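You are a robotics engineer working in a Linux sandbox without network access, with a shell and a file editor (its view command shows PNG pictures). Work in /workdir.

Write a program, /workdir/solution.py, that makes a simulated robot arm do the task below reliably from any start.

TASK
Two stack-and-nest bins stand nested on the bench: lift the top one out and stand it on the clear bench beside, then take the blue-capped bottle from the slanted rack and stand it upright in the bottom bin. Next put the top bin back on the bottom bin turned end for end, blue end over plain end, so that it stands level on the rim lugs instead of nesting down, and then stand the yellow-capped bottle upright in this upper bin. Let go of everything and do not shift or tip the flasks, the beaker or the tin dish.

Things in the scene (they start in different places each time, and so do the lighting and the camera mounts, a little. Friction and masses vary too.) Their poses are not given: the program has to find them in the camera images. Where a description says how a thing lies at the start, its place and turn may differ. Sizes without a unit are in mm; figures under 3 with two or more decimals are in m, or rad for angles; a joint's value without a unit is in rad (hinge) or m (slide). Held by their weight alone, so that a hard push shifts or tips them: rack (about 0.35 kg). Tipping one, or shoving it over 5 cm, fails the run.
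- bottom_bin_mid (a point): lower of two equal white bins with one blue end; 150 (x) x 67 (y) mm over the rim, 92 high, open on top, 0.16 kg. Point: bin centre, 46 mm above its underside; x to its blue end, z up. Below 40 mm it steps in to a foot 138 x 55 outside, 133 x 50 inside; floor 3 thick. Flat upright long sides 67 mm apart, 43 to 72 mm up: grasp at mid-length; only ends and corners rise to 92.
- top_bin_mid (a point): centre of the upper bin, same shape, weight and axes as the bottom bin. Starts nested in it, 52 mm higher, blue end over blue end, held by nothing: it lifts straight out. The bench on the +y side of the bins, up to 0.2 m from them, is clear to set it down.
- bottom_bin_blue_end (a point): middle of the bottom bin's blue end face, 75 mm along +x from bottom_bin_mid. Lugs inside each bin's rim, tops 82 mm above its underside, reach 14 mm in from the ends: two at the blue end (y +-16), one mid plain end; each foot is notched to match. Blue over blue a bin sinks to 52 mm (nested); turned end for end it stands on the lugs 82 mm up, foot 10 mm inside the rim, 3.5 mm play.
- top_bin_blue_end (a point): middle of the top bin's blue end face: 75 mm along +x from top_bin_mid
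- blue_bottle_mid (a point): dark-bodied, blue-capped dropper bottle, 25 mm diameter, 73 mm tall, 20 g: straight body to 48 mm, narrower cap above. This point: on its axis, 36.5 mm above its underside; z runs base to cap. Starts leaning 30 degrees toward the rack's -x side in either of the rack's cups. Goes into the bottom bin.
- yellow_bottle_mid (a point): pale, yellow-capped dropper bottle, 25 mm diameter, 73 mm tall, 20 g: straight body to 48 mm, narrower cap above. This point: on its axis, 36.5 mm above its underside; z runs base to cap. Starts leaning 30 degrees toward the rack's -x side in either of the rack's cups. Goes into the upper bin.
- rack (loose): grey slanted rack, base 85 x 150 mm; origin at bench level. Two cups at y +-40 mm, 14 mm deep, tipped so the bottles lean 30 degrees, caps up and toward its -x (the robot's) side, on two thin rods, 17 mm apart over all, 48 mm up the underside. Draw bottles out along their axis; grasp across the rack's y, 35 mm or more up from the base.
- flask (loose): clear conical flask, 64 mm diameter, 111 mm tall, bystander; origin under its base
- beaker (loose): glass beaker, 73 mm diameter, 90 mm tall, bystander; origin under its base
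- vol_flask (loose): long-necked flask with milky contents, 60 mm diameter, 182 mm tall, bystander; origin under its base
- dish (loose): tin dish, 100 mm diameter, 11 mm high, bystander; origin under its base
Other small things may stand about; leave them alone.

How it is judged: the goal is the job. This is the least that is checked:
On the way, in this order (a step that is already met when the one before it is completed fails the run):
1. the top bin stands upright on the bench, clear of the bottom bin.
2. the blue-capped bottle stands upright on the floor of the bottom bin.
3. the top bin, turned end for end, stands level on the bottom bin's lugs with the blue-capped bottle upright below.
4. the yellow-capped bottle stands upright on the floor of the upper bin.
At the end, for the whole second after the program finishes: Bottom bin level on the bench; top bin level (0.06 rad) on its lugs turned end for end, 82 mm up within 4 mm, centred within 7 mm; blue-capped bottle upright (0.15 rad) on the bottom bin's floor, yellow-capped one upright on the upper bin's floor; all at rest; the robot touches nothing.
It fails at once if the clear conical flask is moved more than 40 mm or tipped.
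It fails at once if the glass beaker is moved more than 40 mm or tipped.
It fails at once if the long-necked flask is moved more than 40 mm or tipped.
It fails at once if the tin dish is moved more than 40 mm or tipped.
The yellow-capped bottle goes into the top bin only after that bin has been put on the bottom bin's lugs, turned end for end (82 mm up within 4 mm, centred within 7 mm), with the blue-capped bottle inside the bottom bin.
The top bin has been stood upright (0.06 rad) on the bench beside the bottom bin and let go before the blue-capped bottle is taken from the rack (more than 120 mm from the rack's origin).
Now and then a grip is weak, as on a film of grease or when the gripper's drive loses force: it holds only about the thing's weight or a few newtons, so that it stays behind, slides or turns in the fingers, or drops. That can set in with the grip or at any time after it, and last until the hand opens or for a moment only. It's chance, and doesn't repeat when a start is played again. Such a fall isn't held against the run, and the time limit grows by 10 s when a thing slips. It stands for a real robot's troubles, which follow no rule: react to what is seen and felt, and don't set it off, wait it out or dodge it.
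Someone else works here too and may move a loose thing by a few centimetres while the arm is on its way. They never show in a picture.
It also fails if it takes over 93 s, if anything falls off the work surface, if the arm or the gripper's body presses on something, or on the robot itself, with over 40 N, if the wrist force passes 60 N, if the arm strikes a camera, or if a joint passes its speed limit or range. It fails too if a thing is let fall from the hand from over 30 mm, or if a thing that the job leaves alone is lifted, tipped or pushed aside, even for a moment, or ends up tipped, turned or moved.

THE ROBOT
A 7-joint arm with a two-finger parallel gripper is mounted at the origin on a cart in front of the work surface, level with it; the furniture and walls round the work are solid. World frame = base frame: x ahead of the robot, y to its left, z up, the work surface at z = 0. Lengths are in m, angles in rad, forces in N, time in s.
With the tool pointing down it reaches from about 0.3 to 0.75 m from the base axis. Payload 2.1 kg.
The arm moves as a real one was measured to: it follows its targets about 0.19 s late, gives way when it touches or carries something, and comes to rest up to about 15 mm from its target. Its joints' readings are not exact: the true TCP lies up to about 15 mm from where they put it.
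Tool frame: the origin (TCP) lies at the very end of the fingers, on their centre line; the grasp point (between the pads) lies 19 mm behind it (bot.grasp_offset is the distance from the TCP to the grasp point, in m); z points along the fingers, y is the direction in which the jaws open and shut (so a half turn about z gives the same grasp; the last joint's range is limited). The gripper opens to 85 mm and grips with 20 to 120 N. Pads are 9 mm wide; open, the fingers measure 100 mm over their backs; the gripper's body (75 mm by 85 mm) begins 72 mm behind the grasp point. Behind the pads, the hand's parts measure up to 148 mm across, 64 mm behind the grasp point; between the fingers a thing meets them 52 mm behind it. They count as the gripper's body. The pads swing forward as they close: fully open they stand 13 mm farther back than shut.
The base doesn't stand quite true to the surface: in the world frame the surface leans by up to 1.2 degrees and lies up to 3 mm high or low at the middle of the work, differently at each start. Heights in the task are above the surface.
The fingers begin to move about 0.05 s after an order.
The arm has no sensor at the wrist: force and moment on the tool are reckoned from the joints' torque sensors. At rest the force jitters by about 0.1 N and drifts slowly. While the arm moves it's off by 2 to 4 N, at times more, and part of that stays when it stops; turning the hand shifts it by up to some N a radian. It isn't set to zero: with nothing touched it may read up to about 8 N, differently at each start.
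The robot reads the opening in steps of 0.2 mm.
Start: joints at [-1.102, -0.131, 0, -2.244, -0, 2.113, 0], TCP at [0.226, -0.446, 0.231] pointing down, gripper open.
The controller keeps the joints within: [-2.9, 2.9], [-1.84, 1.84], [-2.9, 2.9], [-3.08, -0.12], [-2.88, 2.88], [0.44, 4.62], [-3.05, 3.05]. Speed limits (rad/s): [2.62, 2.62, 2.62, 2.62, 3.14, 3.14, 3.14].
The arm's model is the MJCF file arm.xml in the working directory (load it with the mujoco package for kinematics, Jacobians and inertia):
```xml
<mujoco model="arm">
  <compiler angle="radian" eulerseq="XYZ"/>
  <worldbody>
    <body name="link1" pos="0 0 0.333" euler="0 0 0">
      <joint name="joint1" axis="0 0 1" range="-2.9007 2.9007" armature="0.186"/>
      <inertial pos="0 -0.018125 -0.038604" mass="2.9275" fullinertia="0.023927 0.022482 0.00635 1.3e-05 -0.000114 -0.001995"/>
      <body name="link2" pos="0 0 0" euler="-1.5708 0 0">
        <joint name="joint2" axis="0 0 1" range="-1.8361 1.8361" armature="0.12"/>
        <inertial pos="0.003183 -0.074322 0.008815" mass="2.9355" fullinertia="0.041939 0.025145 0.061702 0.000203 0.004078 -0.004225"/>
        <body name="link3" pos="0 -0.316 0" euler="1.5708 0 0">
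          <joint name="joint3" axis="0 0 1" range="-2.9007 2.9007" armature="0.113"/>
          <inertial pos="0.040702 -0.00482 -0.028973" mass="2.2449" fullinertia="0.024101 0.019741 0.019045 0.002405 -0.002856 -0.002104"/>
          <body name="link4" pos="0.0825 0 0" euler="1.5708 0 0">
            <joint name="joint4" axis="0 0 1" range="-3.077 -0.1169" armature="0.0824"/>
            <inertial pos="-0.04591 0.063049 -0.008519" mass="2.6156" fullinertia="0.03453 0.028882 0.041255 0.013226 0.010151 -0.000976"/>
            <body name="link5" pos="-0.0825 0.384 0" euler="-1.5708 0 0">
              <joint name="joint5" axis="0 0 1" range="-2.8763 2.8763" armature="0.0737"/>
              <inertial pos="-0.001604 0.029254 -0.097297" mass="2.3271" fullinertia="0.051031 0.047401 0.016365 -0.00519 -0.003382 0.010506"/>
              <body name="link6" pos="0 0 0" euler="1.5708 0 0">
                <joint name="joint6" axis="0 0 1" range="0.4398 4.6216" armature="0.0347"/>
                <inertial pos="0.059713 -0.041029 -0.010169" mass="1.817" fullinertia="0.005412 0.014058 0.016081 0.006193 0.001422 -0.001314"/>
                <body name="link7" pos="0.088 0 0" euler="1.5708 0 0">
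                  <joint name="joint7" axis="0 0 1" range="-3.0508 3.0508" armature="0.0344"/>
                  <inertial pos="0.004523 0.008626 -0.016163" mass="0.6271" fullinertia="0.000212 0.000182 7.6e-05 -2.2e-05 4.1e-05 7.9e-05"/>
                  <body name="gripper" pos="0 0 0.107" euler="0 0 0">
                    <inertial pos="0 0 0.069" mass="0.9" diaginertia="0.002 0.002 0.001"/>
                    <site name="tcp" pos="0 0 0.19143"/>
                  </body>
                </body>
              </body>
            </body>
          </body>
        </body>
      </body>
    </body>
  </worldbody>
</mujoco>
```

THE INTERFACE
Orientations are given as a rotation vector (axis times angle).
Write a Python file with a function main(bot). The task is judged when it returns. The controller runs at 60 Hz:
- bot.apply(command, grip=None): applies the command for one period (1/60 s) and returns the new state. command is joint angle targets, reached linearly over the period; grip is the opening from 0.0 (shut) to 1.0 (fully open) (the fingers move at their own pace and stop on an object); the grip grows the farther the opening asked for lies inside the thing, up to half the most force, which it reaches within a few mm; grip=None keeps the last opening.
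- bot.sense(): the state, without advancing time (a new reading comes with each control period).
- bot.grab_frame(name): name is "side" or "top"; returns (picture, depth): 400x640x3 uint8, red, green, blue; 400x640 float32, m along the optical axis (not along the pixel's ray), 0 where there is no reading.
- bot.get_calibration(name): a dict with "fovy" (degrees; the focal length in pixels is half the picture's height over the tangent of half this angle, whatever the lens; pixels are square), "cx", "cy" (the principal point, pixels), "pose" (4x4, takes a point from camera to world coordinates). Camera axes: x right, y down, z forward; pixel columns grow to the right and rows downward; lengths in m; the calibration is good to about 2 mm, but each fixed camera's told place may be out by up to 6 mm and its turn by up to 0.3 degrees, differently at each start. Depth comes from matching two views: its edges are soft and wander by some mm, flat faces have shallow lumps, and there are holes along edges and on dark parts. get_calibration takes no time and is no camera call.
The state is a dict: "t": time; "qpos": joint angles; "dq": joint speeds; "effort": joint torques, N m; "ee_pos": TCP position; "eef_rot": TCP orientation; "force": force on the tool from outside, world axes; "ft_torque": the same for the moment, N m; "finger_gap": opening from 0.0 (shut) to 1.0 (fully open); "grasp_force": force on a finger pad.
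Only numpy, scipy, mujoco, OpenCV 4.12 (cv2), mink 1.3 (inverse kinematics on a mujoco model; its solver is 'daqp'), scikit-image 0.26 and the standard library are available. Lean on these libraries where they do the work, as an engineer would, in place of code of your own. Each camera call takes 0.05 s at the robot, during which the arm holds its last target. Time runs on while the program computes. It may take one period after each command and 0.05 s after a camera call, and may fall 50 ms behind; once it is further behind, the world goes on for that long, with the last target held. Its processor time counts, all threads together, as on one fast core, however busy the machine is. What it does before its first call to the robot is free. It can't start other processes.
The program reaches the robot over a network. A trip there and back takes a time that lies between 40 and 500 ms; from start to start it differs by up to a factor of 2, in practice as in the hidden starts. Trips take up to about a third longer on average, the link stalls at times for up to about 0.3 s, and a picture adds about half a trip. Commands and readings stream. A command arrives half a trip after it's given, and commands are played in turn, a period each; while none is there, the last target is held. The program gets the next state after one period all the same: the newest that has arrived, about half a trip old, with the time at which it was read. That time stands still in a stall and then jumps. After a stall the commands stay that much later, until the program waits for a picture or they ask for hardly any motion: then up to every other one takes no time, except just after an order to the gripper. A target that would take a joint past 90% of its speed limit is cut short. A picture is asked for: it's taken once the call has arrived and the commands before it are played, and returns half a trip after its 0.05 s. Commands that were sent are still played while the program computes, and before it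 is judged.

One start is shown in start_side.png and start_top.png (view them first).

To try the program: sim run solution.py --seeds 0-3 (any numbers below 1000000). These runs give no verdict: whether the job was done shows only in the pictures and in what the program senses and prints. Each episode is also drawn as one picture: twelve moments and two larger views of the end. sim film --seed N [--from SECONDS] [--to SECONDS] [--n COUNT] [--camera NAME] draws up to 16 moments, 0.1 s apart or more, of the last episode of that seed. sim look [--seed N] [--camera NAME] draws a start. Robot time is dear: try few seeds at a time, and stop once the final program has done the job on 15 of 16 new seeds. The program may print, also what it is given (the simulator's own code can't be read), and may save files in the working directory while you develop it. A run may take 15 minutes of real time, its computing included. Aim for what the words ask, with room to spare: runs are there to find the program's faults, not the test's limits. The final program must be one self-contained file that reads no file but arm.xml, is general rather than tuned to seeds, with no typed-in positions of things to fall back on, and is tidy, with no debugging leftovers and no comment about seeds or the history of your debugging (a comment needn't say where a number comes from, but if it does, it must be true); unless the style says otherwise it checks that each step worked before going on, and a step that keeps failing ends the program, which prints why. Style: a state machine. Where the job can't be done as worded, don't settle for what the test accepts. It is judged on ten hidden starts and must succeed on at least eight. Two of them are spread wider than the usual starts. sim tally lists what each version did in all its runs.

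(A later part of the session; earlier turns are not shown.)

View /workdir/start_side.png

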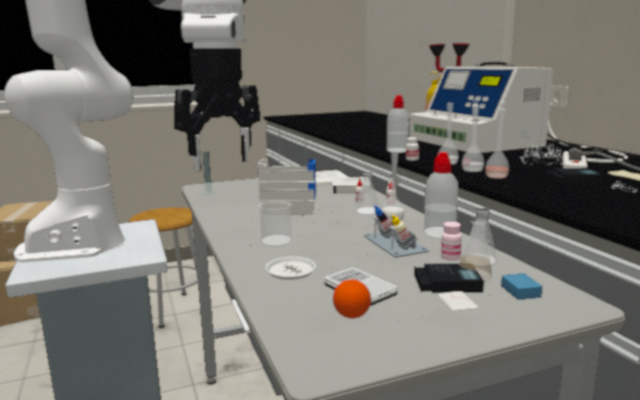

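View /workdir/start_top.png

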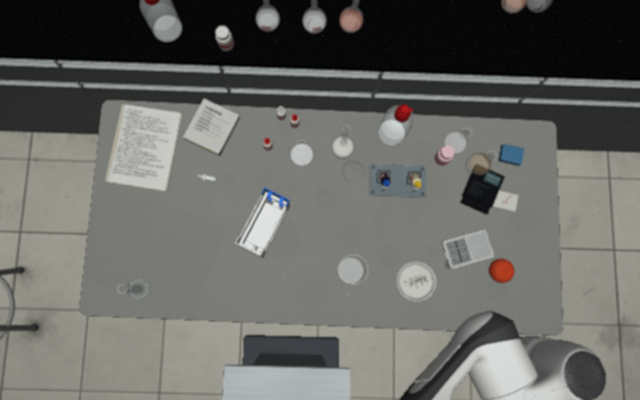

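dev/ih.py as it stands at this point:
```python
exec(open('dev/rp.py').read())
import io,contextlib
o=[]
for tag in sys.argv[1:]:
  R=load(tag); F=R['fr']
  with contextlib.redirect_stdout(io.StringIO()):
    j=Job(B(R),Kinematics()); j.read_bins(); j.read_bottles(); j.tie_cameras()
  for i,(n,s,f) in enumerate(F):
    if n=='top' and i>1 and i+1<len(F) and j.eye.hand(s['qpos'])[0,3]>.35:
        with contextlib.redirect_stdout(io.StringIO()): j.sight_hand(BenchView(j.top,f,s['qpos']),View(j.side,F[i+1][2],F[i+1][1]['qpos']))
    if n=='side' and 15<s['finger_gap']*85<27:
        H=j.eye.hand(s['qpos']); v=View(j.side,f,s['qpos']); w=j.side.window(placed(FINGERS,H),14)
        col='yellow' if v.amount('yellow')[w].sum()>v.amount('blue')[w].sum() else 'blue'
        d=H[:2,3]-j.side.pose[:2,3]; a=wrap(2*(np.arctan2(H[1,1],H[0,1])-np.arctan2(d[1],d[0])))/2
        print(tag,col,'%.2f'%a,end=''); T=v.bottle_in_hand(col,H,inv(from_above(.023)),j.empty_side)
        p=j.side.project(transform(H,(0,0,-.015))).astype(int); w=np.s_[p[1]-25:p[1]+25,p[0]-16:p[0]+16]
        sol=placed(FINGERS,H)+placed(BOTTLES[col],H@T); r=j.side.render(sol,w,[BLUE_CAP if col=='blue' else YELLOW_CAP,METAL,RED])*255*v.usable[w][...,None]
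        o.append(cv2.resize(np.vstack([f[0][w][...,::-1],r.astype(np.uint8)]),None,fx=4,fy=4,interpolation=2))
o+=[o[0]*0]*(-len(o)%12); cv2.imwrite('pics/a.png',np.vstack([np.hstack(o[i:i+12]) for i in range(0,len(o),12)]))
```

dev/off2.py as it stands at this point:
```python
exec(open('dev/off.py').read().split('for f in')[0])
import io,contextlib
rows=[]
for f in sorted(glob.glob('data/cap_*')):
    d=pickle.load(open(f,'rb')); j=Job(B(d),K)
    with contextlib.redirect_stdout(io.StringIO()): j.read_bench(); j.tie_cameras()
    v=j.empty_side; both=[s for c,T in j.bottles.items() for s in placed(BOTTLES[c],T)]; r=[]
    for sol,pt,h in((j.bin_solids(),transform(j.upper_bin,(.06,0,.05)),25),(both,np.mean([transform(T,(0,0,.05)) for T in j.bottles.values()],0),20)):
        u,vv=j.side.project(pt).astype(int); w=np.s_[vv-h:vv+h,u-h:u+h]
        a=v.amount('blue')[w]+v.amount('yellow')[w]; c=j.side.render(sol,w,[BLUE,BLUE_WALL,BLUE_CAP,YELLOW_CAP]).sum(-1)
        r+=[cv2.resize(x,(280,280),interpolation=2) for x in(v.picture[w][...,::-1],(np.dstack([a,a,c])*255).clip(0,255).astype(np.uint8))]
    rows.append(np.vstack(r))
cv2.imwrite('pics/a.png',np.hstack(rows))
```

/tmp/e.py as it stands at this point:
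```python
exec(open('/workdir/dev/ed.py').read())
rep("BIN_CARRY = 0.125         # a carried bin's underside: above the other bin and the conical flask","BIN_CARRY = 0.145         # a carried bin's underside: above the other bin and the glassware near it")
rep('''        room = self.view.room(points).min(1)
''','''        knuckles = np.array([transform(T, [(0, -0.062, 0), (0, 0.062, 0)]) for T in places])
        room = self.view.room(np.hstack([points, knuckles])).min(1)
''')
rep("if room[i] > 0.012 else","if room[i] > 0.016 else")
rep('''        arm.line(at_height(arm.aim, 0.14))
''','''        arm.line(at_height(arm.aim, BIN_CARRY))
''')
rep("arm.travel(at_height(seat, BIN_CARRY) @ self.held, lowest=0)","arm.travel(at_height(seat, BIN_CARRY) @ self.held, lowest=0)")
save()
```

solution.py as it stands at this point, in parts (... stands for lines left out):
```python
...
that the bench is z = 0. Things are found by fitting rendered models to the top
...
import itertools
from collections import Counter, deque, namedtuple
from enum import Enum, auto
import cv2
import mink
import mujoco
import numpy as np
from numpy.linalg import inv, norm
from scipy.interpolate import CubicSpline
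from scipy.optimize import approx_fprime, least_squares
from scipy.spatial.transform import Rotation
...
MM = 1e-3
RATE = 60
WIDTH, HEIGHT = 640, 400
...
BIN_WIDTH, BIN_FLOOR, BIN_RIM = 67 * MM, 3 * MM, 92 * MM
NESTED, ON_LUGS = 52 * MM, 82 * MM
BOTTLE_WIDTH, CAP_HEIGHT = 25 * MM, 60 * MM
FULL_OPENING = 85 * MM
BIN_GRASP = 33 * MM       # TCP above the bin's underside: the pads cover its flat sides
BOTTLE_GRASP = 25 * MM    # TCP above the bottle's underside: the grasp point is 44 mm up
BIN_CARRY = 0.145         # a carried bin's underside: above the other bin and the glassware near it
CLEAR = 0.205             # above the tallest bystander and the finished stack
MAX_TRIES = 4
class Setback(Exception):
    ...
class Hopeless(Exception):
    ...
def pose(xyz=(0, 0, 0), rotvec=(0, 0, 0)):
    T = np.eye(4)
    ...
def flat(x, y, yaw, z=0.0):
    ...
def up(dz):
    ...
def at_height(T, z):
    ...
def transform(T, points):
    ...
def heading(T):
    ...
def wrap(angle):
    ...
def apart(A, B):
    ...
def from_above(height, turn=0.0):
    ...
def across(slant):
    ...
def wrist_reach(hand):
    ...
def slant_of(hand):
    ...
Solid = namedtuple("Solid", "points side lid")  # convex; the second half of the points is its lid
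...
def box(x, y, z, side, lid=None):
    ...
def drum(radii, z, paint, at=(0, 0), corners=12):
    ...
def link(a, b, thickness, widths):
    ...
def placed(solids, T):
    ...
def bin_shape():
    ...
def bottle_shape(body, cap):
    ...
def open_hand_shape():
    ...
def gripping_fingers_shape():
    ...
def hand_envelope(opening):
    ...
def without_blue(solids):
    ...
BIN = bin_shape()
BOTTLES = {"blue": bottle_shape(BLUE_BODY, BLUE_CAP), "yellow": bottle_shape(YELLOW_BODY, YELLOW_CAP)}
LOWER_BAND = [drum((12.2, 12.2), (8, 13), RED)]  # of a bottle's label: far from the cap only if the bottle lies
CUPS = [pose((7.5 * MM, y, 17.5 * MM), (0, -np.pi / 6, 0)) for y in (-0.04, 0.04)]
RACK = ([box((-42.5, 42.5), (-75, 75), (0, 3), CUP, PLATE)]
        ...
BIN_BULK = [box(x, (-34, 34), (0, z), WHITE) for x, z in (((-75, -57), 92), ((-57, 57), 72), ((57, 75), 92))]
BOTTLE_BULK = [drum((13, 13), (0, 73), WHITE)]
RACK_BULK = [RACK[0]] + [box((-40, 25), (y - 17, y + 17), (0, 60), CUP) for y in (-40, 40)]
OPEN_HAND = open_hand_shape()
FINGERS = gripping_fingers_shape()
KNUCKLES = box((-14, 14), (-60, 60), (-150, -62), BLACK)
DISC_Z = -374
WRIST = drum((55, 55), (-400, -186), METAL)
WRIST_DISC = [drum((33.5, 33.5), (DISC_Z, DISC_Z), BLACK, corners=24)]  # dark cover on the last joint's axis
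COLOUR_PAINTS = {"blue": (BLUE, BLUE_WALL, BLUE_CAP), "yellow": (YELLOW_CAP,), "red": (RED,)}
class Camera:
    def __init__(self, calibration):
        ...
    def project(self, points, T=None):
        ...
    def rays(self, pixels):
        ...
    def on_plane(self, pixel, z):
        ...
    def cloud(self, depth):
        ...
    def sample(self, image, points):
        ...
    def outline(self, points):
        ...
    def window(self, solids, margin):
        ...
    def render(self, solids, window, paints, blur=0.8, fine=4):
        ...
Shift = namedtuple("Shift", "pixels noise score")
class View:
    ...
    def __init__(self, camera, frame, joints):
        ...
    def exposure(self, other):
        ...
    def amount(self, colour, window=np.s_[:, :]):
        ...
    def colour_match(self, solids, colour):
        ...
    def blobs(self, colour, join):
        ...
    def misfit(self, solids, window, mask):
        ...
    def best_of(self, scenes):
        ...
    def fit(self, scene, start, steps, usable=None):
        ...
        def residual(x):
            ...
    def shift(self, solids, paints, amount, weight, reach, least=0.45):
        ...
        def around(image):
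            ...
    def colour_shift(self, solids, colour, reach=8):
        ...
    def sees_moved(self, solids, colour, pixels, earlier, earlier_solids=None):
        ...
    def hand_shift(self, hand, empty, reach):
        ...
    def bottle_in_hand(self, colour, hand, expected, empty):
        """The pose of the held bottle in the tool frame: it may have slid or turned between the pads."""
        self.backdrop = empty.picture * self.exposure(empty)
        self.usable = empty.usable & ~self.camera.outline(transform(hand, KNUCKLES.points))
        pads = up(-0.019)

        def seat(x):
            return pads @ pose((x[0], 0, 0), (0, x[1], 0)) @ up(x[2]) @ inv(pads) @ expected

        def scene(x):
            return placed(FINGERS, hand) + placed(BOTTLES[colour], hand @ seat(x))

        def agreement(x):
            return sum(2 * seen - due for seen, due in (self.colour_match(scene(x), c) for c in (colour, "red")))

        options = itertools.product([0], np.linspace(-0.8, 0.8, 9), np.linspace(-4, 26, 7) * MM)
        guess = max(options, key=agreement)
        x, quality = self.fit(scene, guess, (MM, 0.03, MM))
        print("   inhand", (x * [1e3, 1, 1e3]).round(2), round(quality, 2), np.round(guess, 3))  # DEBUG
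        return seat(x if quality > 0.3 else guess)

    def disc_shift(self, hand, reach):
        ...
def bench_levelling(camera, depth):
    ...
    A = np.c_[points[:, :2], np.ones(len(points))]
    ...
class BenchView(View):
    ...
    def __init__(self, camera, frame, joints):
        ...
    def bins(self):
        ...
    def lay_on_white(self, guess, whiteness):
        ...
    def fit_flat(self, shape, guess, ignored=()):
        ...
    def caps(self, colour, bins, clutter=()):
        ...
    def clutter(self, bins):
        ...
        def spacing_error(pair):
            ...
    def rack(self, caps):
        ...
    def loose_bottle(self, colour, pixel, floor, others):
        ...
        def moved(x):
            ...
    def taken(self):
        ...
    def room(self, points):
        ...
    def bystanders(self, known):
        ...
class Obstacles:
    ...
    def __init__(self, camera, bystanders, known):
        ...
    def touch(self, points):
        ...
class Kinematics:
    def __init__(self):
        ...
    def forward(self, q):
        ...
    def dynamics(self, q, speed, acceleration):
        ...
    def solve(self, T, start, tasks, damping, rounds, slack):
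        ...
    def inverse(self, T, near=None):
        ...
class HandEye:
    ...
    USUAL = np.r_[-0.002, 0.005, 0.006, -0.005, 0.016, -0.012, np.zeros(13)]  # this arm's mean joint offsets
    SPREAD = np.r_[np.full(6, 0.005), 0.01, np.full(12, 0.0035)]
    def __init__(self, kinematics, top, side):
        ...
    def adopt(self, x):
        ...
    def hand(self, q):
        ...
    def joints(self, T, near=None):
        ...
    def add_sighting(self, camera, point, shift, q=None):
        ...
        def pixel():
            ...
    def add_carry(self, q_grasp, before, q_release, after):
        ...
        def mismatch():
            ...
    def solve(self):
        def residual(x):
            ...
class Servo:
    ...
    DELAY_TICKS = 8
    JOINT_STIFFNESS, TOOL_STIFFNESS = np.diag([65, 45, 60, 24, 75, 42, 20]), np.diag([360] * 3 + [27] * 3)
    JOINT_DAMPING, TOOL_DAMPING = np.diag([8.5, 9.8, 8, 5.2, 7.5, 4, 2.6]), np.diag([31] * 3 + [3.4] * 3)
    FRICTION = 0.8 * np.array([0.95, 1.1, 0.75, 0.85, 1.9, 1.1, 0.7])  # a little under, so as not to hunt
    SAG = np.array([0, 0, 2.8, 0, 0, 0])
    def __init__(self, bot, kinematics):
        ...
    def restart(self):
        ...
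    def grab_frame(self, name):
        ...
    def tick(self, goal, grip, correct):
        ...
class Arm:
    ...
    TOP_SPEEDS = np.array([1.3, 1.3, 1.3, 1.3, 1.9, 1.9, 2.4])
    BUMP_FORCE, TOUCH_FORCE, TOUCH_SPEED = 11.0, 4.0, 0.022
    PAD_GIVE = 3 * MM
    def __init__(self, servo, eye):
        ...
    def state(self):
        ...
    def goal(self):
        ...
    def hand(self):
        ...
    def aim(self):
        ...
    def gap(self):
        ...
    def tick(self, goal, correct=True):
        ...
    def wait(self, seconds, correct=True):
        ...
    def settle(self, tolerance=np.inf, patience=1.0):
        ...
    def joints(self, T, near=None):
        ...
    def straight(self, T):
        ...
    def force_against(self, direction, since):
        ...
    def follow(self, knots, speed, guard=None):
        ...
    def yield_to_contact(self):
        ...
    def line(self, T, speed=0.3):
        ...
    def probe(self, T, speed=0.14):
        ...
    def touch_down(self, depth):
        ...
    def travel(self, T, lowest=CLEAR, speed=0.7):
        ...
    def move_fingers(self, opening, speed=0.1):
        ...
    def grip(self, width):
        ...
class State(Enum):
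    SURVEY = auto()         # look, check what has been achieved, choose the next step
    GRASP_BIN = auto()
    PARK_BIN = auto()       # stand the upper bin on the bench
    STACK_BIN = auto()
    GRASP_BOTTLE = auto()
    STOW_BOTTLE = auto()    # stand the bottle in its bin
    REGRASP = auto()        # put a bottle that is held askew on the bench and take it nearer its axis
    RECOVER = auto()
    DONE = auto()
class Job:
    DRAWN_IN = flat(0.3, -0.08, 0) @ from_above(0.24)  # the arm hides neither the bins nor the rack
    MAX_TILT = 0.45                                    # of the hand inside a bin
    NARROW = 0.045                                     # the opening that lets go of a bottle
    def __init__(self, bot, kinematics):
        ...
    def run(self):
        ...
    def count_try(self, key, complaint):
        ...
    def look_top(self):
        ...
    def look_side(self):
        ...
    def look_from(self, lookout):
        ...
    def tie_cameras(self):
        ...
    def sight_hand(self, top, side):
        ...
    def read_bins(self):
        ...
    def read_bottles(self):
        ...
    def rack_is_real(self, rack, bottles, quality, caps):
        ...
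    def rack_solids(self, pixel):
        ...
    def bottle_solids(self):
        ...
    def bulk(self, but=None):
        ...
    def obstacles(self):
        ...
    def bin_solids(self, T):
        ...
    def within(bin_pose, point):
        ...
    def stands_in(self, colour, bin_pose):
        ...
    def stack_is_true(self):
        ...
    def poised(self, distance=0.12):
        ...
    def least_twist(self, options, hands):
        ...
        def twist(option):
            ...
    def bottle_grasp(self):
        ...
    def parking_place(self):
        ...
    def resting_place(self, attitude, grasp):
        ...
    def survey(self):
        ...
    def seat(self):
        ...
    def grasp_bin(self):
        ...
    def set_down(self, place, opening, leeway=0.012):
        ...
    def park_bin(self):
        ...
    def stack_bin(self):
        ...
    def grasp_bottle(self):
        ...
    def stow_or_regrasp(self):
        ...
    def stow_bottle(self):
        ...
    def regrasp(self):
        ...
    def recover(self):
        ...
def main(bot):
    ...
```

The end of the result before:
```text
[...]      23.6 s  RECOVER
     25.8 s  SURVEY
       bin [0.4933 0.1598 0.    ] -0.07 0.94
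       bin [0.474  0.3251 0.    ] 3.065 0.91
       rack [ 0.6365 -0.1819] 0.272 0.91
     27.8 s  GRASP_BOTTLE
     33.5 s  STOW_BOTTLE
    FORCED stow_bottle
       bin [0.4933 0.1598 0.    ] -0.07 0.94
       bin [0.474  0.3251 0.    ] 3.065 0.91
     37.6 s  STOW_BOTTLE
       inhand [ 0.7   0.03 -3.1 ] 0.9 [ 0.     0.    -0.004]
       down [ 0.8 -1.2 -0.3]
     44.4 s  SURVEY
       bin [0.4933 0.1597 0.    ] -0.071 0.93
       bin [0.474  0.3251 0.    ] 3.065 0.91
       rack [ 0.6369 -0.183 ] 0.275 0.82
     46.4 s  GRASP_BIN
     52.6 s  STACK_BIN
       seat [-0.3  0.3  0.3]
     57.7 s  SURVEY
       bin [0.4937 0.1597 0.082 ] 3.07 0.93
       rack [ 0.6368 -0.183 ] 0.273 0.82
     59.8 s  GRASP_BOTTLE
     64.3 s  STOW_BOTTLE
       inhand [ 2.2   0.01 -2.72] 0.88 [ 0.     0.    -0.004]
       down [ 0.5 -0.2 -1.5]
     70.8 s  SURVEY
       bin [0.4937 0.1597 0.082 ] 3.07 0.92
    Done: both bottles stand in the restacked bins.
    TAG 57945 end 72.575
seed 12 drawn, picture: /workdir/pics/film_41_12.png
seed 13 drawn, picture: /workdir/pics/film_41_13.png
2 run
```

```bash
cd /workdir && python - <<'EOF'
exec(open('dev/rp.py').read())
import io,contextlib,time
R=load('15759')
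with contextlib.redirect_stdout(io.StringIO()): j=Job(B(R),Kinematics())
w=np.s_[40:220,170:330]; e=j.empty_side; a=e.picture.copy(); a[~e.usable]//=2
t=time.time(); ip=cv2.inpaint(np.ascontiguousarray(e.picture),(~e.usable).astype(np.uint8),2,cv2.INPAINT_TELEA); print(time.time()-t)
o=[a[w],ip[w]]+[f[0][w] for n,s,f in R['fr'] if n=='side' and 15<s['finger_gap']*85<27 and s['ee_pos'][1]>0][1:]
cv2.imwrite('pics/a.png',cv2.resize(np.hstack(o)[...,::-1],None,fx=2.6,fy=2.6,interpolation=2))
EOF
```

View /workdir/pics/a.png

```text
0.006811618804931641
```

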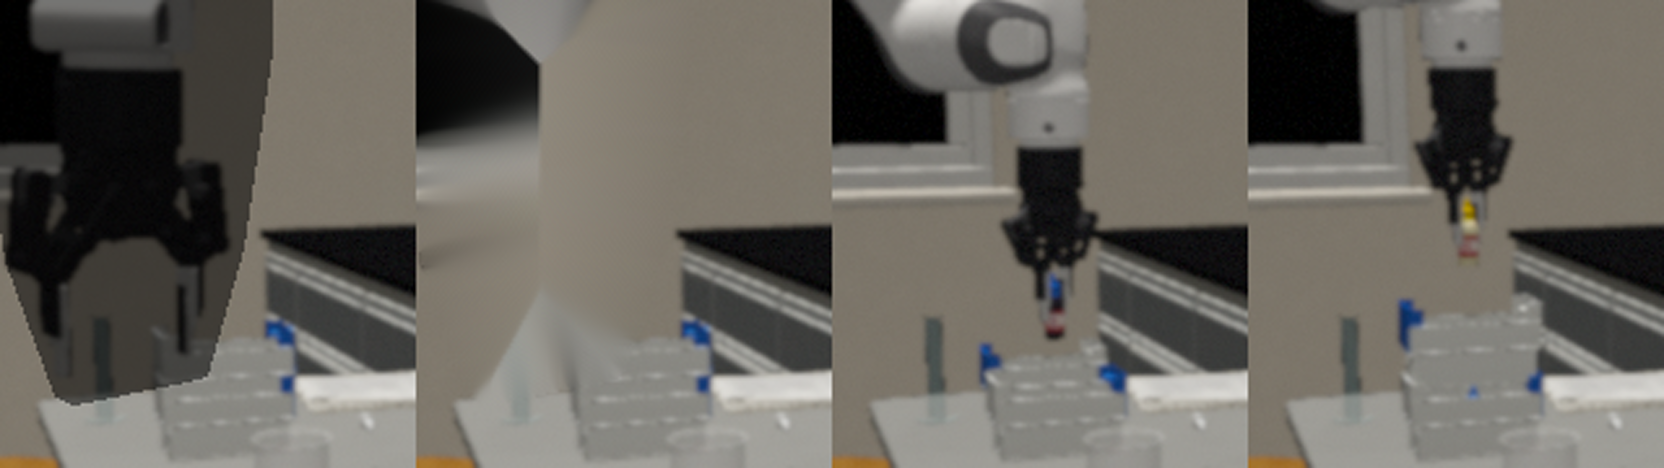

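```bash
cd /workdir && cat > /tmp/e.py <<'EOF'
exec(open('/workdir/dev/ed.py').read())
rep('''        self.backdrop = empty.picture * self.exposure(empty)
        self.usable = empty.usable & ~self.camera''','''        self.backdrop = cv2.inpaint(empty.picture, np.uint8(~empty.usable), 2, cv2.INPAINT_TELEA) * self.exposure(empty)
        self.usable = ~self.camera''')
save()
EOF
python /tmp/e.py; python dev/ih.py 15759 57945 67586; cp solution.py dev/solution_debug.py; sed -i '/# DEBUG/d' solution.py; python -m pyflakes solution.py 2>&1 | head; awk 'length>120{print FILENAME": "FNR}' solution.py; sed -n '25,260p' solution.py
```

```bash
cd /workdir && sleep 8; sed -n '/^# -* the job/,$p' solution.py
```

```text
15759 blue -0.81   inhand [-0.74  0.05 -3.29] 0.89 [ 0.     0.2   -0.004]
15759 blue 0.17   inhand [ 0.37 -0.   -3.4 ] 0.87 [ 0.     0.    -0.004]
15759 blue -0.80   inhand [ 0.17  0.   -2.98] 0.89 [ 0.     0.    -0.004]
15759 yellow -0.80   inhand [ 0.72  0.02 -1.4 ] 0.83 [ 0.     0.    -0.004]
57945 blue -0.81   inhand [-0.54  0.05 -1.11] 0.87 [0.    0.    0.001]
57945 blue 0.15   inhand [ 1.2  -0.02 -3.55] 0.91 [ 0.     0.    -0.004]
57945 blue -0.80   inhand [ 0.68  0.06 -1.08] 0.89 [0.    0.    0.001]
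57945 yellow -0.81   inhand [ 1.31  0.01 -1.32] 0.87 [ 0.     0.    -0.004]
67586 blue 0.80   inhand [-0.33  0.    0.1 ] 0.44 [0.    0.    0.001]
67586 yellow 0.80   inhand [-0.4  -0.03  0.38] 0.79 [ 0.     0.    -0.004]
RATE = 60
WIDTH, HEIGHT = 640, 400

# Bins and bottles have their origin in the middle of their underside.
BIN_WIDTH, BIN_FLOOR, BIN_RIM = 67 * MM, 3 * MM, 92 * MM
NESTED, ON_LUGS = 52 * MM, 82 * MM
BOTTLE_WIDTH, CAP_HEIGHT = 25 * MM, 60 * MM
FULL_OPENING = 85 * MM
BIN_GRASP = 33 * MM       # TCP above the bin's underside: the pads cover its flat sides
BOTTLE_GRASP = 25 * MM    # TCP above the bottle's underside: the grasp point is 44 mm up
BIN_CARRY = 0.145         # a carried bin's underside: above the other bin and the glassware near it
CLEAR = 0.205             # above the tallest bystander and the finished stack
MAX_TRIES = 4


class Setback(Exception):
    """A step went wrong in a way that another try may mend."""


class Hopeless(Exception):
    """The job cannot go on."""


# ---------------------------------------------------------------- geometry

def pose(xyz=(0, 0, 0), rotvec=(0, 0, 0)):
    T = np.eye(4)
    T[:3, :3] = cv2.Rodrigues(np.array(rotvec, float))[0]
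    T[:3, 3] = xyz
    return T


def flat(x, y, yaw, z=0.0):
    return pose((x, y, z), (0, 0, yaw))


def up(dz):
    return pose((0, 0, dz))


def at_height(T, z):
    return up(z - T[2, 3]) @ T


def transform(T, points):
    return np.asarray(points) @ T[:3, :3].T + T[:3, 3]


def heading(T):
    return np.arctan2(T[1, 0], T[0, 0])


def wrap(angle):
    return (angle + np.pi) % (2 * np.pi) - np.pi


def apart(A, B):
    return norm(A[:2, 3] - B[:2, 3])


def from_above(height, turn=0.0):
    """The hand's pose in a thing's frame when it comes down the thing's z axis."""
    return flat(0, 0, turn, height) @ pose(rotvec=(np.pi, 0, 0))


def across(slant):
    """The hand's pose in a bottle's frame when it grasps the body at a slant to the axis."""
    return pose((0, 0, 0.03), (0, slant, 0)) @ from_above(-0.008)


def wrist_reach(hand):
    """How far the wrist is from the base's axis."""
    return norm(transform(hand, (0, 0, -0.33))[:2])


def slant_of(hand):
    return np.arctan2(-hand[0, 2], -hand[2, 2])


# ---------------------------------------------------------------- shapes (mm)

Solid = namedtuple("Solid", "points side lid")  # convex; the second half of the points is its lid
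(BACKGROUND, WHITE, WHITE_WALL, BLUE, BLUE_WALL, PLATE, CUP, BLACK, METAL, LABEL, RED,
 BLUE_BODY, BLUE_CAP, YELLOW_BODY, YELLOW_CAP) = range(15)


def box(x, y, z, side, lid=None):
    points = [(x[i], y[j], z[k]) for k in (0, 1) for i, j in ((0, 0), (1, 0), (1, 1), (0, 1))]
    return Solid(np.array(points) * MM, side, lid)


def drum(radii, z, paint, at=(0, 0), corners=12):
    a = np.linspace(0, 2 * np.pi, corners, endpoint=False)
    rings = [np.c_[at[0] + r * np.cos(a), at[1] + r * np.sin(a), np.full(corners, h)]
             for r, h in zip(radii, z)]
    return Solid(np.vstack(rings) * MM, paint, None)


def link(a, b, thickness, widths):
    """A black bar between two (y, z) points of the tool frame."""
    a, b = np.array(a, float), np.array(b, float)
    across = np.array([b[1] - a[1], a[0] - b[0]]) * thickness / 2 / norm(b - a)
    points = [(i * w / 2, *(end + j * across))
              for end, w in zip((a, b), widths) for i in (-1, 1) for j in (-1, 1)]
    return Solid(np.array(points) * MM, BLACK, None)


def placed(solids, T):
    return [s._replace(points=transform(T, s.points)) for s in solids]


def bin_shape():
    white, blue = (WHITE_WALL, WHITE), (BLUE_WALL, BLUE)
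    parts = [box((-66.5, 53), (-27.5, 27.5), (0, 3), *white),
             box((53, 69), (-7, 7), (0, 3), *white),
             box((-72.5, -61), (-4.5, 4.5), (75, 82), *white)]
    for s, end in ((-1, white), (1, blue)):
        parts += [box((-69, 69), (25 * s, 27.5 * s), (0, 40), WHITE_WALL),
                  box((66.5 * s, 69 * s), (-27.5, 27.5), (0, 40), WHITE_WALL),
                  box((-75, 75), (25 * s, 33.5 * s), (40, 42), *white),
                  box((66.5 * s, 75 * s), (-33.5, 33.5), (40, 42), *white),
                  box((-75, 75), (31.7 * s, 33.2 * s), (42, 72), *white),
                  box((73.2 * s, 74.7 * s), (-33.2, 33.2), (42, 80), end[0]),
                  box((73.2 * s, 74.7 * s), (-33.2, 33.2), (80, 92), *end),
                  box((57.5, 74.7), (31.7 * s, 33.2 * s), (72, 92), *blue),
                  box((-74.7, -57.5), (31.7 * s, 33.2 * s), (72, 92), *white),
                  box((61, 72.5), (11.5 * s, 20.5 * s), (75, 82), *blue)]
    return parts


def bottle_shape(body, cap):
    bands = ((0, 8, body), (8, 13, RED), (13, 31, LABEL), (31, 36, RED), (36, 47, body))
    return ([drum((12.2, 12.2), (low, high), paint) for low, high, paint in bands]
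            + [drum((12.2, 8), (47, 52), body), drum((7.7, 7.7), (52, 62.5), cap), drum((4.5, 2.5), (62.5, 73), cap)])


def open_hand_shape():
    parts = [drum((36, 36), (-190, -148), BLACK, corners=16),
             box((-9, 9), (-36, 36), (-148, -115), BLACK),
             box((-9, 9), (-32, 32), (-115, -94), BLACK)]
    for s in (-1, 1):
        parts += [link((61 * s, -134), (68 * s, -79), 10, (22, 22)),
                  link((9 * s, -123), (47 * s, -82), 10, (37, 25)),
                  link((68 * s, -83), (46 * s, -75), 6, (22, 22)),
                  link((30 * s, -127), (61 * s, -127), 7, (12, 12)),
                  link((51 * s, -75), (51 * s, -40), 5, (13, 13)),
                  box((-8, 8), (42.5 * s, 49 * s), (-70, -34), METAL)]
    return parts


def gripping_fingers_shape():
    """The fingers as they stand round a bottle."""
    parts = []
    for s in (-1, 1):
        parts += [box((-4.5, 4.5), (12 * s, 18 * s), (-22, 0), METAL),
                  box((-8.5, 8.5), (12 * s, 18 * s), (-60, -22), METAL),
                  box((-6, 6), (18 * s, 22 * s), (-62, -28), BLACK)]
    return parts


def hand_envelope(opening):
    """Points in and on the hand and wrist, in the tool frame."""
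    fingers, knuckles = opening / MM / 2 + 8, 44 + 0.35 * opening / MM
    points = [*itertools.product((-9, 9), np.linspace(-fingers, fingers, 5), np.linspace(-80, 0, 5)),
              *itertools.product((-18, 0, 18), np.linspace(-knuckles, knuckles, 9), (-83, -110, -135))]
    points += [(r * np.cos(a), r * np.sin(a), z) for a in np.arange(16) * np.pi / 8
               for radius, z in ((42, -91), (42, -120), (42, -150), (50, -180), (85, -205), (85, -235), (55, -270))
               for r in (radius / 2, radius)]
    return np.array(points) * MM


def without_blue(solids):
    plain = {BLUE: WHITE, BLUE_WALL: WHITE_WALL}
    return [Solid(s.points, plain.get(s.side, s.side), plain.get(s.lid, s.lid)) for s in solids]


BIN = bin_shape()
BOTTLES = {"blue": bottle_shape(BLUE_BODY, BLUE_CAP), "yellow": bottle_shape(YELLOW_BODY, YELLOW_CAP)}
LOWER_BAND = [drum((12.2, 12.2), (8, 13), RED)]  # of a bottle's label: far from the cap only if the bottle lies
CUPS = [pose((7.5 * MM, y, 17.5 * MM), (0, -np.pi / 6, 0)) for y in (-0.04, 0.04)]
RACK = ([box((-42.5, 42.5), (-75, 75), (0, 3), CUP, PLATE)]
        + [drum((3.5, 3.5), (3, 4), BLACK, (34 * i, 66.5 * j), 8) for i in (-1, 1) for j in (-1, 1)]
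        + [s for cup in CUPS for s in placed([box((-17, 17), (-17, 17), (-3, 12), CUP)], cup)])
BIN_BULK = [box(x, (-34, 34), (0, z), WHITE) for x, z in (((-75, -57), 92), ((-57, 57), 72), ((57, 75), 92))]
BOTTLE_BULK = [drum((13, 13), (0, 73), WHITE)]
RACK_BULK = [RACK[0]] + [box((-40, 25), (y - 17, y + 17), (0, 60), CUP) for y in (-40, 40)]
OPEN_HAND = open_hand_shape()
FINGERS = gripping_fingers_shape()
KNUCKLES = box((-14, 14), (-60, 60), (-150, -62), BLACK)
DISC_Z = -374
WRIST = drum((55, 55), (-400, -186), METAL)
WRIST_DISC = [drum((33.5, 33.5), (DISC_Z, DISC_Z), BLACK, corners=24)]  # dark cover on the last joint's axis
COLOUR_PAINTS = {"blue": (BLUE, BLUE_WALL, BLUE_CAP), "yellow": (YELLOW_CAP,), "red": (RED,)}


# ---------------------------------------------------------------- cameras

class Camera:
    def __init__(self, calibration):
        self.focal = HEIGHT / 2 / np.tan(np.radians(calibration["fovy"]) / 2)
        self.centre = np.array([calibration["cx"], calibration["cy"]])
        self.told = np.array(calibration["pose"], float)
        self.pose = self.told

    def project(self, points, T=None):
        T = self.pose if T is None else T
        local = (np.asarray(points) - T[:3, 3]) @ T[:3, :3]
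        return local[..., :2] / local[..., 2:] * self.focal + self.centre

    def rays(self, pixels):
        xy = (np.asarray(pixels) - self.centre) / self.focal
        return np.concatenate([xy, np.ones_like(xy[..., :1])], -1) @ self.pose[:3, :3].T

    def on_plane(self, pixel, z):
        ray = self.rays(pixel)
        return self.pose[:3, 3] + ray * (z - self.pose[2, 3]) / ray[2]

    def cloud(self, depth):
        v, u = np.indices(depth.shape)
        return self.pose[:3, 3] + self.rays(np.dstack([u, v])) * np.where(depth > 0, depth, np.nan)[..., None]

    def sample(self, image, points):
        u, v = np.moveaxis(np.round(self.project(points)).astype(int), -1, 0)
        return image[np.clip(v, 0, HEIGHT - 1), np.clip(u, 0, WIDTH - 1)]

    def outline(self, points):
        """The mask of the pixels that the points' convex hull covers."""
        hull = cv2.convexHull(self.project(points).round().astype(np.int32))
        return cv2.fillConvexPoly(np.zeros((HEIGHT, WIDTH), np.uint8), hull, 1) > 0

    def window(self, solids, margin):
        pixels = self.project(np.vstack([s.points for s in solids]))
        low = np.clip(pixels.min(0) - margin, 0, (WIDTH - 8, HEIGHT - 8)).astype(int)
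        high = np.clip(pixels.max(0) + margin + 1, low + 8, (WIDTH, HEIGHT)).astype(int)
        return np.s_[low[1]:high[1], low[0]:high[0]]
```

```text
# ---------------------------------------------------------------- the job

class State(Enum):
    SURVEY = auto()         # look, check what has been achieved, choose the next step
    GRASP_BIN = auto()
    PARK_BIN = auto()       # stand the upper bin on the bench
    STACK_BIN = auto()
    GRASP_BOTTLE = auto()
    STOW_BOTTLE = auto()    # stand the bottle in its bin
    REGRASP = auto()        # put a bottle that is held askew on the bench and take it nearer its axis
    RECOVER = auto()
    DONE = auto()


class Job:
    DRAWN_IN = flat(0.3, -0.08, 0) @ from_above(0.24)  # the arm hides neither the bins nor the rack
    MAX_TILT = 0.45                                    # of the hand inside a bin
    NARROW = 0.045                                     # the opening that lets go of a bottle

    def __init__(self, bot, kinematics):
        self.servo = Servo(bot, kinematics)
        self.top, self.side = Camera(bot.get_calibration("top")), Camera(bot.get_calibration("side"))
        frame = self.servo.grab_frame("top")
        self.top.pose = bench_levelling(self.top, frame[1]) @ self.top.told
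        self.eye = HandEye(kinematics, self.top, self.side)
        self.arm = Arm(self.servo, self.eye)
        self.home = self.arm.aim
        self.empty_top, self.empty_side = BenchView(self.top, frame, self.arm.goal), self.look_side()
        self.empty_side.usable = ~self.side.outline(transform(self.home, hand_envelope(FULL_OPENING)))
        self.view, self.side_view = self.empty_top, self.empty_side  # from the latest survey
        self.lookout = self.home

        self.lower_bin = self.upper_bin = self.rack = self.bystanders = None
        self.bottles, self.racked, self.clutter = {}, set(), []
        self.colour = "blue"  # the bottle whose turn it is
        self.held = None      # the hand's pose in the frame of what it holds
        self.carry = None     # the last carry of the upper bin, for the calibration
        self.parked_sight = None  # the side view of the parked bin, and its model
        self.regripped = False
        self.tries = Counter()

    def run(self):
        steps = {State.SURVEY: self.survey, State.GRASP_BIN: self.grasp_bin, State.PARK_BIN: self.park_bin,
                 State.STACK_BIN: self.stack_bin, State.GRASP_BOTTLE: self.grasp_bottle,
                 State.STOW_BOTTLE: self.stow_bottle, State.REGRASP: self.regrasp,
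                 State.RECOVER: self.recover}
        self.read_bins()
        self.clutter = self.view.clutter([self.upper_bin, self.lower_bin])
        self.read_bottles()
        self.bystanders = self.view.bystanders(self.bulk())
        self.tie_cameras()
        far_back = self.poised(0.24)  # a sighting from another height helps the calibration
        self.lookout = far_back if wrist_reach(far_back) > 0.28 else self.poised()
        state = State.SURVEY
        while state is not State.DONE:
            print(f"{self.arm.state['t']:5.1f} s  {state.name}")
            try:
                state = steps[state]()
            except Setback as setback:
                print(f"{self.arm.state['t']:5.1f} s  setback: {setback}")
                self.count_try((state, self.colour, "setback"), f"{state.name} keeps failing: {setback}")
                state = State.RECOVER

    def count_try(self, key, complaint):
        self.tries[key] += 1
        if self.tries[key] > MAX_TRIES:
            raise Hopeless(complaint)

    # ------------------------------------------------------------ seeing

    def look_top(self):
        return BenchView(self.top, self.servo.grab_frame("top"), self.arm.state["qpos"])

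    def look_side(self):
        return View(self.side, self.servo.grab_frame("side"), self.arm.state["qpos"])

    def look_from(self, lookout):
        self.arm.travel(lookout)
        self.arm.settle()
        self.view, self.side_view = self.look_top(), self.look_side()

    def tie_cameras(self):
        """Tell the calibration where the side camera sees what the top camera has found."""
        side, eye = self.empty_side, self.eye
        eye.add_sighting(self.side, transform(self.upper_bin, (0.07, 0, 0.07)),
                         side.colour_shift(placed(BIN, self.lower_bin) + placed(BIN, self.upper_bin), "blue", 10))
        for colour in self.racked:
            eye.add_sighting(self.side, transform(self.bottles[colour], (0, 0, CAP_HEIGHT)),
                             side.colour_shift(self.bottle_solids(), colour, 10))
        eye.solve()

    def sight_hand(self, top, side):
        """Refine the calibration from pictures of the open hand, if it stood still for them."""
        eye = self.eye
        if norm((eye.hand(top.joints) - eye.hand(side.joints))[:3, 3]) > 2 * MM:
            return
        eye.add_sighting(self.top, (0, 0, DISC_Z * MM), top.disc_shift(eye.hand(top.joints), 16), top.joints)
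        eye.add_sighting(self.side, (0, 0, -0.12),
                         side.hand_shift(eye.hand(side.joints), self.empty_side, 12), side.joints)
        eye.solve()
        if eye.hand(top.joints)[2, 2] > -0.9:  # tilted, so the top camera sees past the wrist
            eye.add_sighting(self.top, (0, 0, -0.09),
                             top.hand_shift(eye.hand(top.joints), self.empty_top, 5), top.joints)
            eye.solve()

    def read_bins(self):
        view, found = self.view, []
        guesses = view.bins()
        caps = [pixel for colour in BOTTLES for pixel in view.caps(colour, guesses)]
        for guess in guesses:
            level = guess[2, 3]
            below = flat(0, 0, np.pi if level == ON_LUGS else 0, -level)
            T, quality = view.fit_flat(BIN + placed(BIN, below) if level else BIN, guess, caps)
            on_the_other = level > 0 and self.lower_bin is not None and apart(T, self.lower_bin) < 0.04
            if quality > (0.3 if on_the_other else 0.65) and all(apart(T, other) > 0.05 for other, _ in found):
                found.append((T, T @ below))
        if len(found) == 1 and found[0][0][2, 3] > 0:
            self.upper_bin, self.lower_bin = found[0]
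        elif len(found) == 2 and self.lower_bin is not None:
            self.lower_bin, self.upper_bin = sorted((T for T, _ in found), key=lambda T: apart(T, self.lower_bin))
        else:
            raise Setback("the two bins are not both seen upright")

    def read_bottles(self):
        view, bins = self.view, [self.upper_bin, self.lower_bin]
        self.bottles, self.racked, outside = {}, set(), {}
        for colour in BOTTLES:
            pixel = next(iter(view.caps(colour, bins, self.clutter)), None)
            if pixel is None:
                continue
            around = [T for T in (bins if self.upper_bin[2, 3] == 0 else bins[:1])
                      if self.within(T, self.top.on_plane(pixel, T[2, 3] + 0.04))]
            if around:
                self.bottles[colour] = view.loose_bottle(
                    colour, pixel, around[0][2, 3] + BIN_FLOOR, placed(BIN, around[0]))
            else:
                outside[colour] = pixel
        groups = [outside] + [{colour: pixel} for colour, pixel in outside.items() if len(outside) > 1]
        for group in filter(None, groups):
            found = view.rack(group)
            if found and self.rack_is_real(*found, group):
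                self.rack, self.racked = found[0], set(group)
                self.bottles.update(found[1])
                break
        for colour in outside.keys() - self.racked:
            self.bottles[colour] = view.loose_bottle(colour, outside[colour], 0.0, self.rack_solids(outside[colour]))

    def rack_is_real(self, rack, bottles, quality, caps):
        """Whether a rack seen in a new place suits the picture better than bottles fallen out of it."""
        if self.rack is None or apart(rack, self.rack) < 6 * MM:
            return True
        if quality < 0.6 or len(caps) > 1:
            return quality > 0.6
        (colour, pixel), = caps.items()
        fallen = self.view.loose_bottle(colour, pixel, 0.0, self.rack_solids(pixel))
        return self.view.best_of([placed(RACK, rack) + placed(BOTTLES[colour], bottles[colour]),
                                  placed(RACK, self.rack) + placed(BOTTLES[colour], fallen)]) == 0

    def rack_solids(self, pixel):
        """The rack, if it is near this pixel of the top picture."""
        near = self.rack is not None and norm(self.top.on_plane(pixel, 0) - self.rack[:3, 3]) < 0.15
        return placed(RACK, self.rack) if near else []

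    def bottle_solids(self):
        return [s for colour, T in self.bottles.items() for s in placed(BOTTLES[colour], T)]

    def bulk(self, but=None):
        """Plain solids round the bins, the rack and the bottles."""
        things = [(BIN_BULK, self.lower_bin), (BIN_BULK, self.upper_bin), (RACK_BULK, self.rack)]
        things += [(BOTTLE_BULK, T) for colour, T in self.bottles.items() if colour != but]
        return [s for shape, T in things if T is not None for s in placed(shape, T)]

    def obstacles(self):
        """All that the hand must keep clear of. The first picture shows what the arm hides in the latest."""
        return Obstacles(self.top, self.bystanders | self.view.bystanders(self.bulk()), self.bulk(but=self.colour))

    def bin_solids(self, T):
        """Both bins, with only the one at T keeping its blue end."""
        other = self.upper_bin if T is self.lower_bin else self.lower_bin
        return placed(BIN, T) + without_blue(placed(BIN, other))

    @staticmethod
    def within(bin_pose, point):
        return bool(np.all(np.abs(transform(inv(bin_pose), point)[:2]) < (0.07, 0.03)))

    def stands_in(self, colour, bin_pose):
        T = self.bottles.get(colour)
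        if T is None or not self.within(bin_pose, transform(T, (0, 0, 0.04))):
            return False
        if T[2, 2] < 0.9:
            raise Hopeless(f"the {colour} bottle lies in a bin, where the hand does not fit round it")
        return True

    def stack_is_true(self):
        """Whether both cameras see the upper bin at the height of the lugs."""
        return (self.upper_bin[2, 3] == ON_LUGS
                and not self.side_view.sees_moved(self.bin_solids(self.upper_bin), "blue", 2.0, *self.parked_sight))

    # ------------------------------------------------------------ planning

    def poised(self, distance=0.12):
        """Facing the next bottle in the rack, with the whole bench in view."""
        if self.colour not in self.racked:
            return self.DRAWN_IN
        return self.bottles[self.colour] @ from_above(BOTTLE_GRASP + distance)

    def least_twist(self, options, hands):
        """The option whose hand poses, listed by hands(option), twist the wrist least."""
        def twist(option):
            return max(np.inf if q is None else abs(q[6]) for q in map(self.eye.joints, hands(option)))

        least, best = min((twist(option), i) for i, option in enumerate(options))
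        if least == np.inf:
            raise Setback("the hand cannot reach there")
        return options[best]

    def bottle_grasp(self):
        """The bottle's pose, spun to suit the hand, and the hand's pose in it: in the rack, standing or lying."""
        T = self.bottles[self.colour]
        if self.colour in self.racked:
            return T, from_above(BOTTLE_GRASP)
        if T[2, 2] > 0.9:
            choices = [[(T @ flat(0, 0, turn - heading(T)), from_above(BOTTLE_GRASP))
                        for turn in np.linspace(-1.5, 1.5, 7)]]
        else:  # it lies with its x axis down: from straight above if there is room, else leaning along it
            choices = [[(T, across(-slant)), (T @ flat(0, 0, np.pi), across(slant))] for slant in (1.57, 1.95, 1.2)]
        obstacles, envelope = self.obstacles(), hand_envelope(self.NARROW)
        for options in choices:
            free = [(T, held) for T, held in options if not obstacles.touch(transform(T @ held, envelope))]
            if free:
                return self.least_twist(free, lambda option: [option[0] @ option[1]])
        raise Hopeless(f"the {self.colour} bottle has fallen where the hand cannot get at it")

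    def parking_place(self):
        """Clear bench on the +y side of the lower bin, for the upper bin turned end for end."""
        x, y = self.lower_bin[:2, 3]
        outline = np.array(list(itertools.product(np.linspace(-0.075, 0.075, 9), (-0.034, 0, 0.034), [0])))
        moves = np.array(list(itertools.product(
            np.arange(-0.08, 0.061, 0.02), np.arange(0.11, 0.201, 0.015), np.arange(-0.45, 0.46, 0.15))))
        places = [flat(x + dx, y + dy, heading(self.lower_bin) + np.pi + turn) for dx, dy, turn in moves]
        points = np.array([transform(T, outline) for T in places])
        knuckles = np.array([transform(T, [(0, -0.062, 0), (0, 0.062, 0)]) for T in places])
        room = self.view.room(np.hstack([points, knuckles])).min(1)
        beside = np.abs(transform(inv(self.lower_bin), points)[..., 1]).min(1) - BIN_WIDTH / 2
        score = np.minimum(room, 0.035) + np.minimum(beside, 0.06) - np.abs(moves) @ (0.05, 0.05, 0.005)
        for i in np.argsort(-score)[:80]:
            q = self.eye.joints(places[i] @ self.held) if room[i] > 0.016 else None
            if q is not None and abs(q[6]) < 2.92:
                return places[i]
        raise Hopeless("there is no clear bench beside the bins")

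    def resting_place(self, attitude, grasp):
        """The nearest pose on the bench for the held bottle with room for this grasp and the next.
        The hand leans in or near the plane of the arm, and the wrist keeps well away from the base."""
        obstacles = self.obstacles()
        envelope, plot = hand_envelope(self.NARROW + 0.01), drum((55, 25), (0, 0), WHITE).points
        spots = [flat(0, 0, azimuth) @ pose((reach, 0, 0))
                 for azimuth in np.arange(-1, 1.01, 0.04) for reach in np.arange(0.36, 0.69, 0.02)]
        start = self.arm.aim
        spots.sort(key=lambda spot: apart(spot, start))
        for spot in (spot @ flat(0, 0, turn) for turn in (0, 0.4, -0.4) for spot in spots):
            hands = [spot @ attitude @ held for held in (self.held, grasp)]
            if (all(0.34 < wrist_reach(hand) < 0.76 for hand in hands)
                    and not obstacles.touch(transform(spot, plot))
                    and not any(obstacles.touch(transform(hand, envelope)) for hand in hands)
                    and all(self.eye.joints(up(dz) @ hand) is not None for hand in hands for dz in (0, 0.12))):
                return spot @ attitude
        raise Hopeless("there is no clear bench to put the bottle on")

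    # ------------------------------------------------------------ states

    def survey(self):
        self.arm.opening = FULL_OPENING
        lookout, self.lookout = self.lookout, self.DRAWN_IN
        self.look_from(lookout)
        if lookout is self.DRAWN_IN:
            self.lookout = self.home  # the next place to look from, should something be hidden
        last_seen = self.lower_bin
        self.read_bins()
        self.read_bottles()
        parked = self.upper_bin[2, 3] == 0
        if self.carry and parked:
            self.eye.add_carry(*self.carry, self.upper_bin)
        self.carry = None
        if lookout[2, 2] > -0.9:
            self.sight_hand(self.view, self.side_view)

        if parked:
            self.colour = "yellow" if self.stands_in("blue", self.lower_bin) else "blue"
            self.parked_sight = (self.side_view, self.bin_solids(self.upper_bin))
        if self.colour == "blue":
            step = State.GRASP_BOTTLE if parked else State.GRASP_BIN
        elif parked:
            step = State.GRASP_BIN
        elif not self.stack_is_true():
            self.lower_bin = last_seen
            if lookout[2, 2] > -0.9:
                raise Setback("the stack looks wrong, or the arm hides it")
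            step = State.GRASP_BIN
        elif self.stands_in("yellow", self.upper_bin):
            return State.DONE
        else:
            step = State.GRASP_BOTTLE
        if step is State.GRASP_BOTTLE and self.colour not in self.bottles:
            raise Setback(f"the {self.colour} bottle is not to be seen")
        self.count_try((step, self.colour), f"{step.name} has been tried again and again without getting on")
        self.lookout = self.DRAWN_IN
        return step

    def seat(self):
        return self.lower_bin @ flat(0, 0, np.pi, ON_LUGS)

    def grasp_bin(self):
        arm, stacking = self.arm, self.colour == "yellow"
        stops = [self.upper_bin, self.seat()] if stacking else [self.upper_bin]
        self.held = self.least_twist([from_above(BIN_GRASP, turn) for turn in (0, np.pi)],
                                     lambda held: [T @ held for T in stops])
        grasp = self.upper_bin @ self.held
        arm.travel(up(0.075) @ grasp)
        arm.settle()
        top, side = self.look_top(), self.look_side()
        self.sight_hand(top, side)
        if side.sees_moved(self.bin_solids(self.upper_bin), "blue", 1.2, self.side_view):
            raise Setback("the upper bin has been moved")
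        arm.line(up(0.045) @ grasp)
        arm.settle(2 * MM, 0.4)
        if not arm.probe(grasp):
            raise Setback("the fingers met something on the way down")
        arm.settle(1.5 * MM, 0.5)
        self.carry = (np.array(arm.state["qpos"]), self.upper_bin)
        self.held[[0, 2], 3] = (inv(self.upper_bin) @ arm.hand)[[0, 2], 3]
        arm.grip(BIN_WIDTH)
        arm.line(at_height(arm.aim, BIN_CARRY + BIN_GRASP), 0.2)
        return State.STACK_BIN if stacking else State.PARK_BIN

    def set_down(self, place, opening, leeway=0.012):
        """Lower what is held until it stands near `place`, and let go.
        Returns how much higher than expected it touched."""
        arm = self.arm
        if arm.probe(up(leeway) @ place @ self.held):
            arm.settle(2 * MM, 0.3)
            arm.touch_down(leeway + 0.014)  # if nothing is felt, it stands and the fingers slide along it
        error = (inv(place) @ arm.hand @ inv(self.held))[:3, 3]
        if error[2] > 0.05:
            raise Setback("it met something on the way down")
        arm.move_fingers(opening, 0.06)
        return error[2]

    def park_bin(self):
        arm = self.arm
        place = self.upper_bin if self.upper_bin[2, 3] == 0 else self.parking_place()
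        arm.travel(at_height(place @ self.held, arm.aim[2, 3]), lowest=0)
        early = self.set_down(place, FULL_OPENING)
        self.carry = (*self.carry, np.array(arm.state["qpos"])) if self.carry and abs(early) < 4 * MM else None
        arm.line(at_height(arm.aim, BIN_CARRY))
        self.lookout = self.poised() if self.colour == "blue" else self.DRAWN_IN
        return State.SURVEY

    def stack_bin(self):
        arm, seat = self.arm, self.seat()
        self.carry = None
        arm.travel(at_height(seat, BIN_CARRY) @ self.held, lowest=0)
        arm.settle()
        side = self.look_side()
        if side.sees_moved(placed(BIN, self.lower_bin), "blue", 1.2, self.side_view):
            raise Setback("the lower bin has been moved")
        # If it looks shifted after a fresh grip as well, the camera is at fault and touch has to decide.
        carried = placed(BIN, arm.hand @ inv(self.held))
        if not self.regripped and side.sees_moved(carried, "blue", 1.6, *self.parked_sight):
            self.regripped = True
            raise Setback("the bin has shifted in the fingers")
        for dx, dy in ((0, 0), (3.5, 0), (-3.5, 0), (0, 3.5), (0, -3.5)):
            if not arm.probe(seat @ pose((dx * MM, dy * MM, BIN_RIM - ON_LUGS + 0.007)) @ self.held):
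                raise Setback("the bin met something above the rim")
            arm.settle(0.9 * MM)
            arm.touch_down(0.027)
            error = (inv(seat) @ arm.hand @ inv(self.held))[:3, 3]
            # Touching high, it is on the rim, unless it has slid down in the fingers.
            if error[2] < 5 * MM or not self.look_side().sees_moved(placed(BIN, seat), "blue", 2.0, *self.parked_sight):
                arm.move_fingers(FULL_OPENING, 0.06)
                arm.line(at_height(arm.aim, CLEAR))
                self.lookout = self.poised()
                return State.SURVEY
            if error[2] > 0.014:
                break
            arm.line(at_height(arm.aim @ inv(self.held), BIN_RIM + 0.008) @ self.held)
        raise Setback("the bin does not find its seat on the lugs")

    def grasp_bottle(self):
        arm = self.arm
        bottle, self.held = self.bottle_grasp()
        grasp = bottle @ self.held
        arm.opening = 0.06 if self.colour in self.racked else self.NARROW
        if norm((arm.aim - grasp @ up(-0.12))[:3]) > 0.05:
            arm.travel(grasp @ up(-0.12))
        arm.line(grasp @ up(-0.065))
        arm.settle(2 * MM, 0.3)
        if self.look_side().sees_moved(self.bottle_solids(), self.colour, 1.8, self.side_view):
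            raise Setback("the bottle has been moved")
        if not arm.probe(grasp, 0.12):
            raise Setback("the fingers met something on the way in")
        arm.settle(0.9 * MM)
        arm.grip(BOTTLE_WIDTH)
        arm.line(arm.aim @ up(-0.11), 0.2)
        return self.stow_or_regrasp()

    def stow_or_regrasp(self):
        return State.STOW_BOTTLE if abs(slant_of(self.held)) < self.MAX_TILT else State.REGRASP

    def stow_bottle(self):
        arm = self.arm
        target = self.lower_bin if self.colour == "blue" else self.upper_bin
        place = self.least_twist([target @ flat(0, 0, turn, BIN_FLOOR) for turn in (-np.pi / 2, np.pi / 2)],
                                 lambda T: [T @ self.held])
        # With the jaws half turned from the side camera, it sees both a slide and a turn of the bottle.
        sight = place[:2, 3] - self.side.pose[:2, 3]
        jaws = heading(place) + np.pi / 2 - np.arctan2(sight[1], sight[0])
        turn = min((wrap(2 * (angle - jaws)) / 2 for angle in (-0.8, 0.8)), key=abs)
        arm.travel(place @ flat(0, 0, turn, 0.125) @ self.held, lowest=CLEAR + BOTTLE_GRASP)
        arm.settle()
        side = self.look_side()
        if side.sees_moved(self.bin_solids(target), "blue", 1.2, self.side_view):
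            self.count_try((State.STOW_BOTTLE, self.colour), "the bins keep being moved")
            self.look_from(self.DRAWN_IN)
            self.read_bins()
            return State.STOW_BOTTLE
        self.held = inv(side.bottle_in_hand(self.colour, arm.hand, inv(self.held), self.empty_side))
        if self.stow_or_regrasp() is State.REGRASP:
            return State.REGRASP
        self.set_down(place, self.NARROW)
        arm.line(up(0.13) @ arm.aim, 0.25)
        return State.SURVEY

    def regrasp(self):
        arm, slant = self.arm, slant_of(self.held)
        self.count_try((State.REGRASP, self.colour), f"the {self.colour} bottle keeps turning in the fingers")
        if abs(slant) > 1.0:  # the hand cannot lean enough to stand it up: lay it down and take it half way round
            attitude = pose((0, 0, BOTTLE_WIDTH / 2), (0, -np.sign(slant) * np.pi / 2, 0)) @ up(-0.03)
            grasp = across(np.sign(slant) * np.pi / 4)
        else:
            attitude, grasp = np.eye(4), from_above(BOTTLE_GRASP)
        place = self.resting_place(attitude, grasp)
        arm.travel(up(0.11) @ place @ self.held, lowest=CLEAR + BOTTLE_GRASP)
        self.set_down(place, self.NARROW)
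        self.held = grasp
        arm.line(place @ grasp)
        arm.settle(1.5 * MM, 0.5)
        arm.grip(BOTTLE_WIDTH)
        arm.line(up(0.11) @ arm.aim)
        return self.stow_or_regrasp()

    def recover(self):
        """Back away. Whatever is still held is set down on the bench first."""
        arm = self.arm
        self.carry = None
        arm.yield_to_contact()
        if arm.gripping:
            holds_bin = arm.gap > (BIN_WIDTH + BOTTLE_WIDTH) / 2
            arm.line(at_height(arm.aim, max(arm.aim[2, 3], CLEAR)))
            return State.PARK_BIN if holds_bin else State.REGRASP
        arm.move_fingers(min(max(arm.opening, arm.gap + 0.02), FULL_OPENING))
        if arm.aim[2, 3] < CLEAR:
            arm.line(arm.aim @ up(-0.06))
            arm.line(at_height(arm.aim, max(arm.aim[2, 3], CLEAR)))
        return State.SURVEY


def main(bot):
    kinematics = Kinematics()
    try:
        Job(bot, kinematics).run()
        print("Done: both bottles stand in the restacked bins.")
    except (Hopeless, Setback) as reason:
        print(f"Stopped: {reason}.")
```

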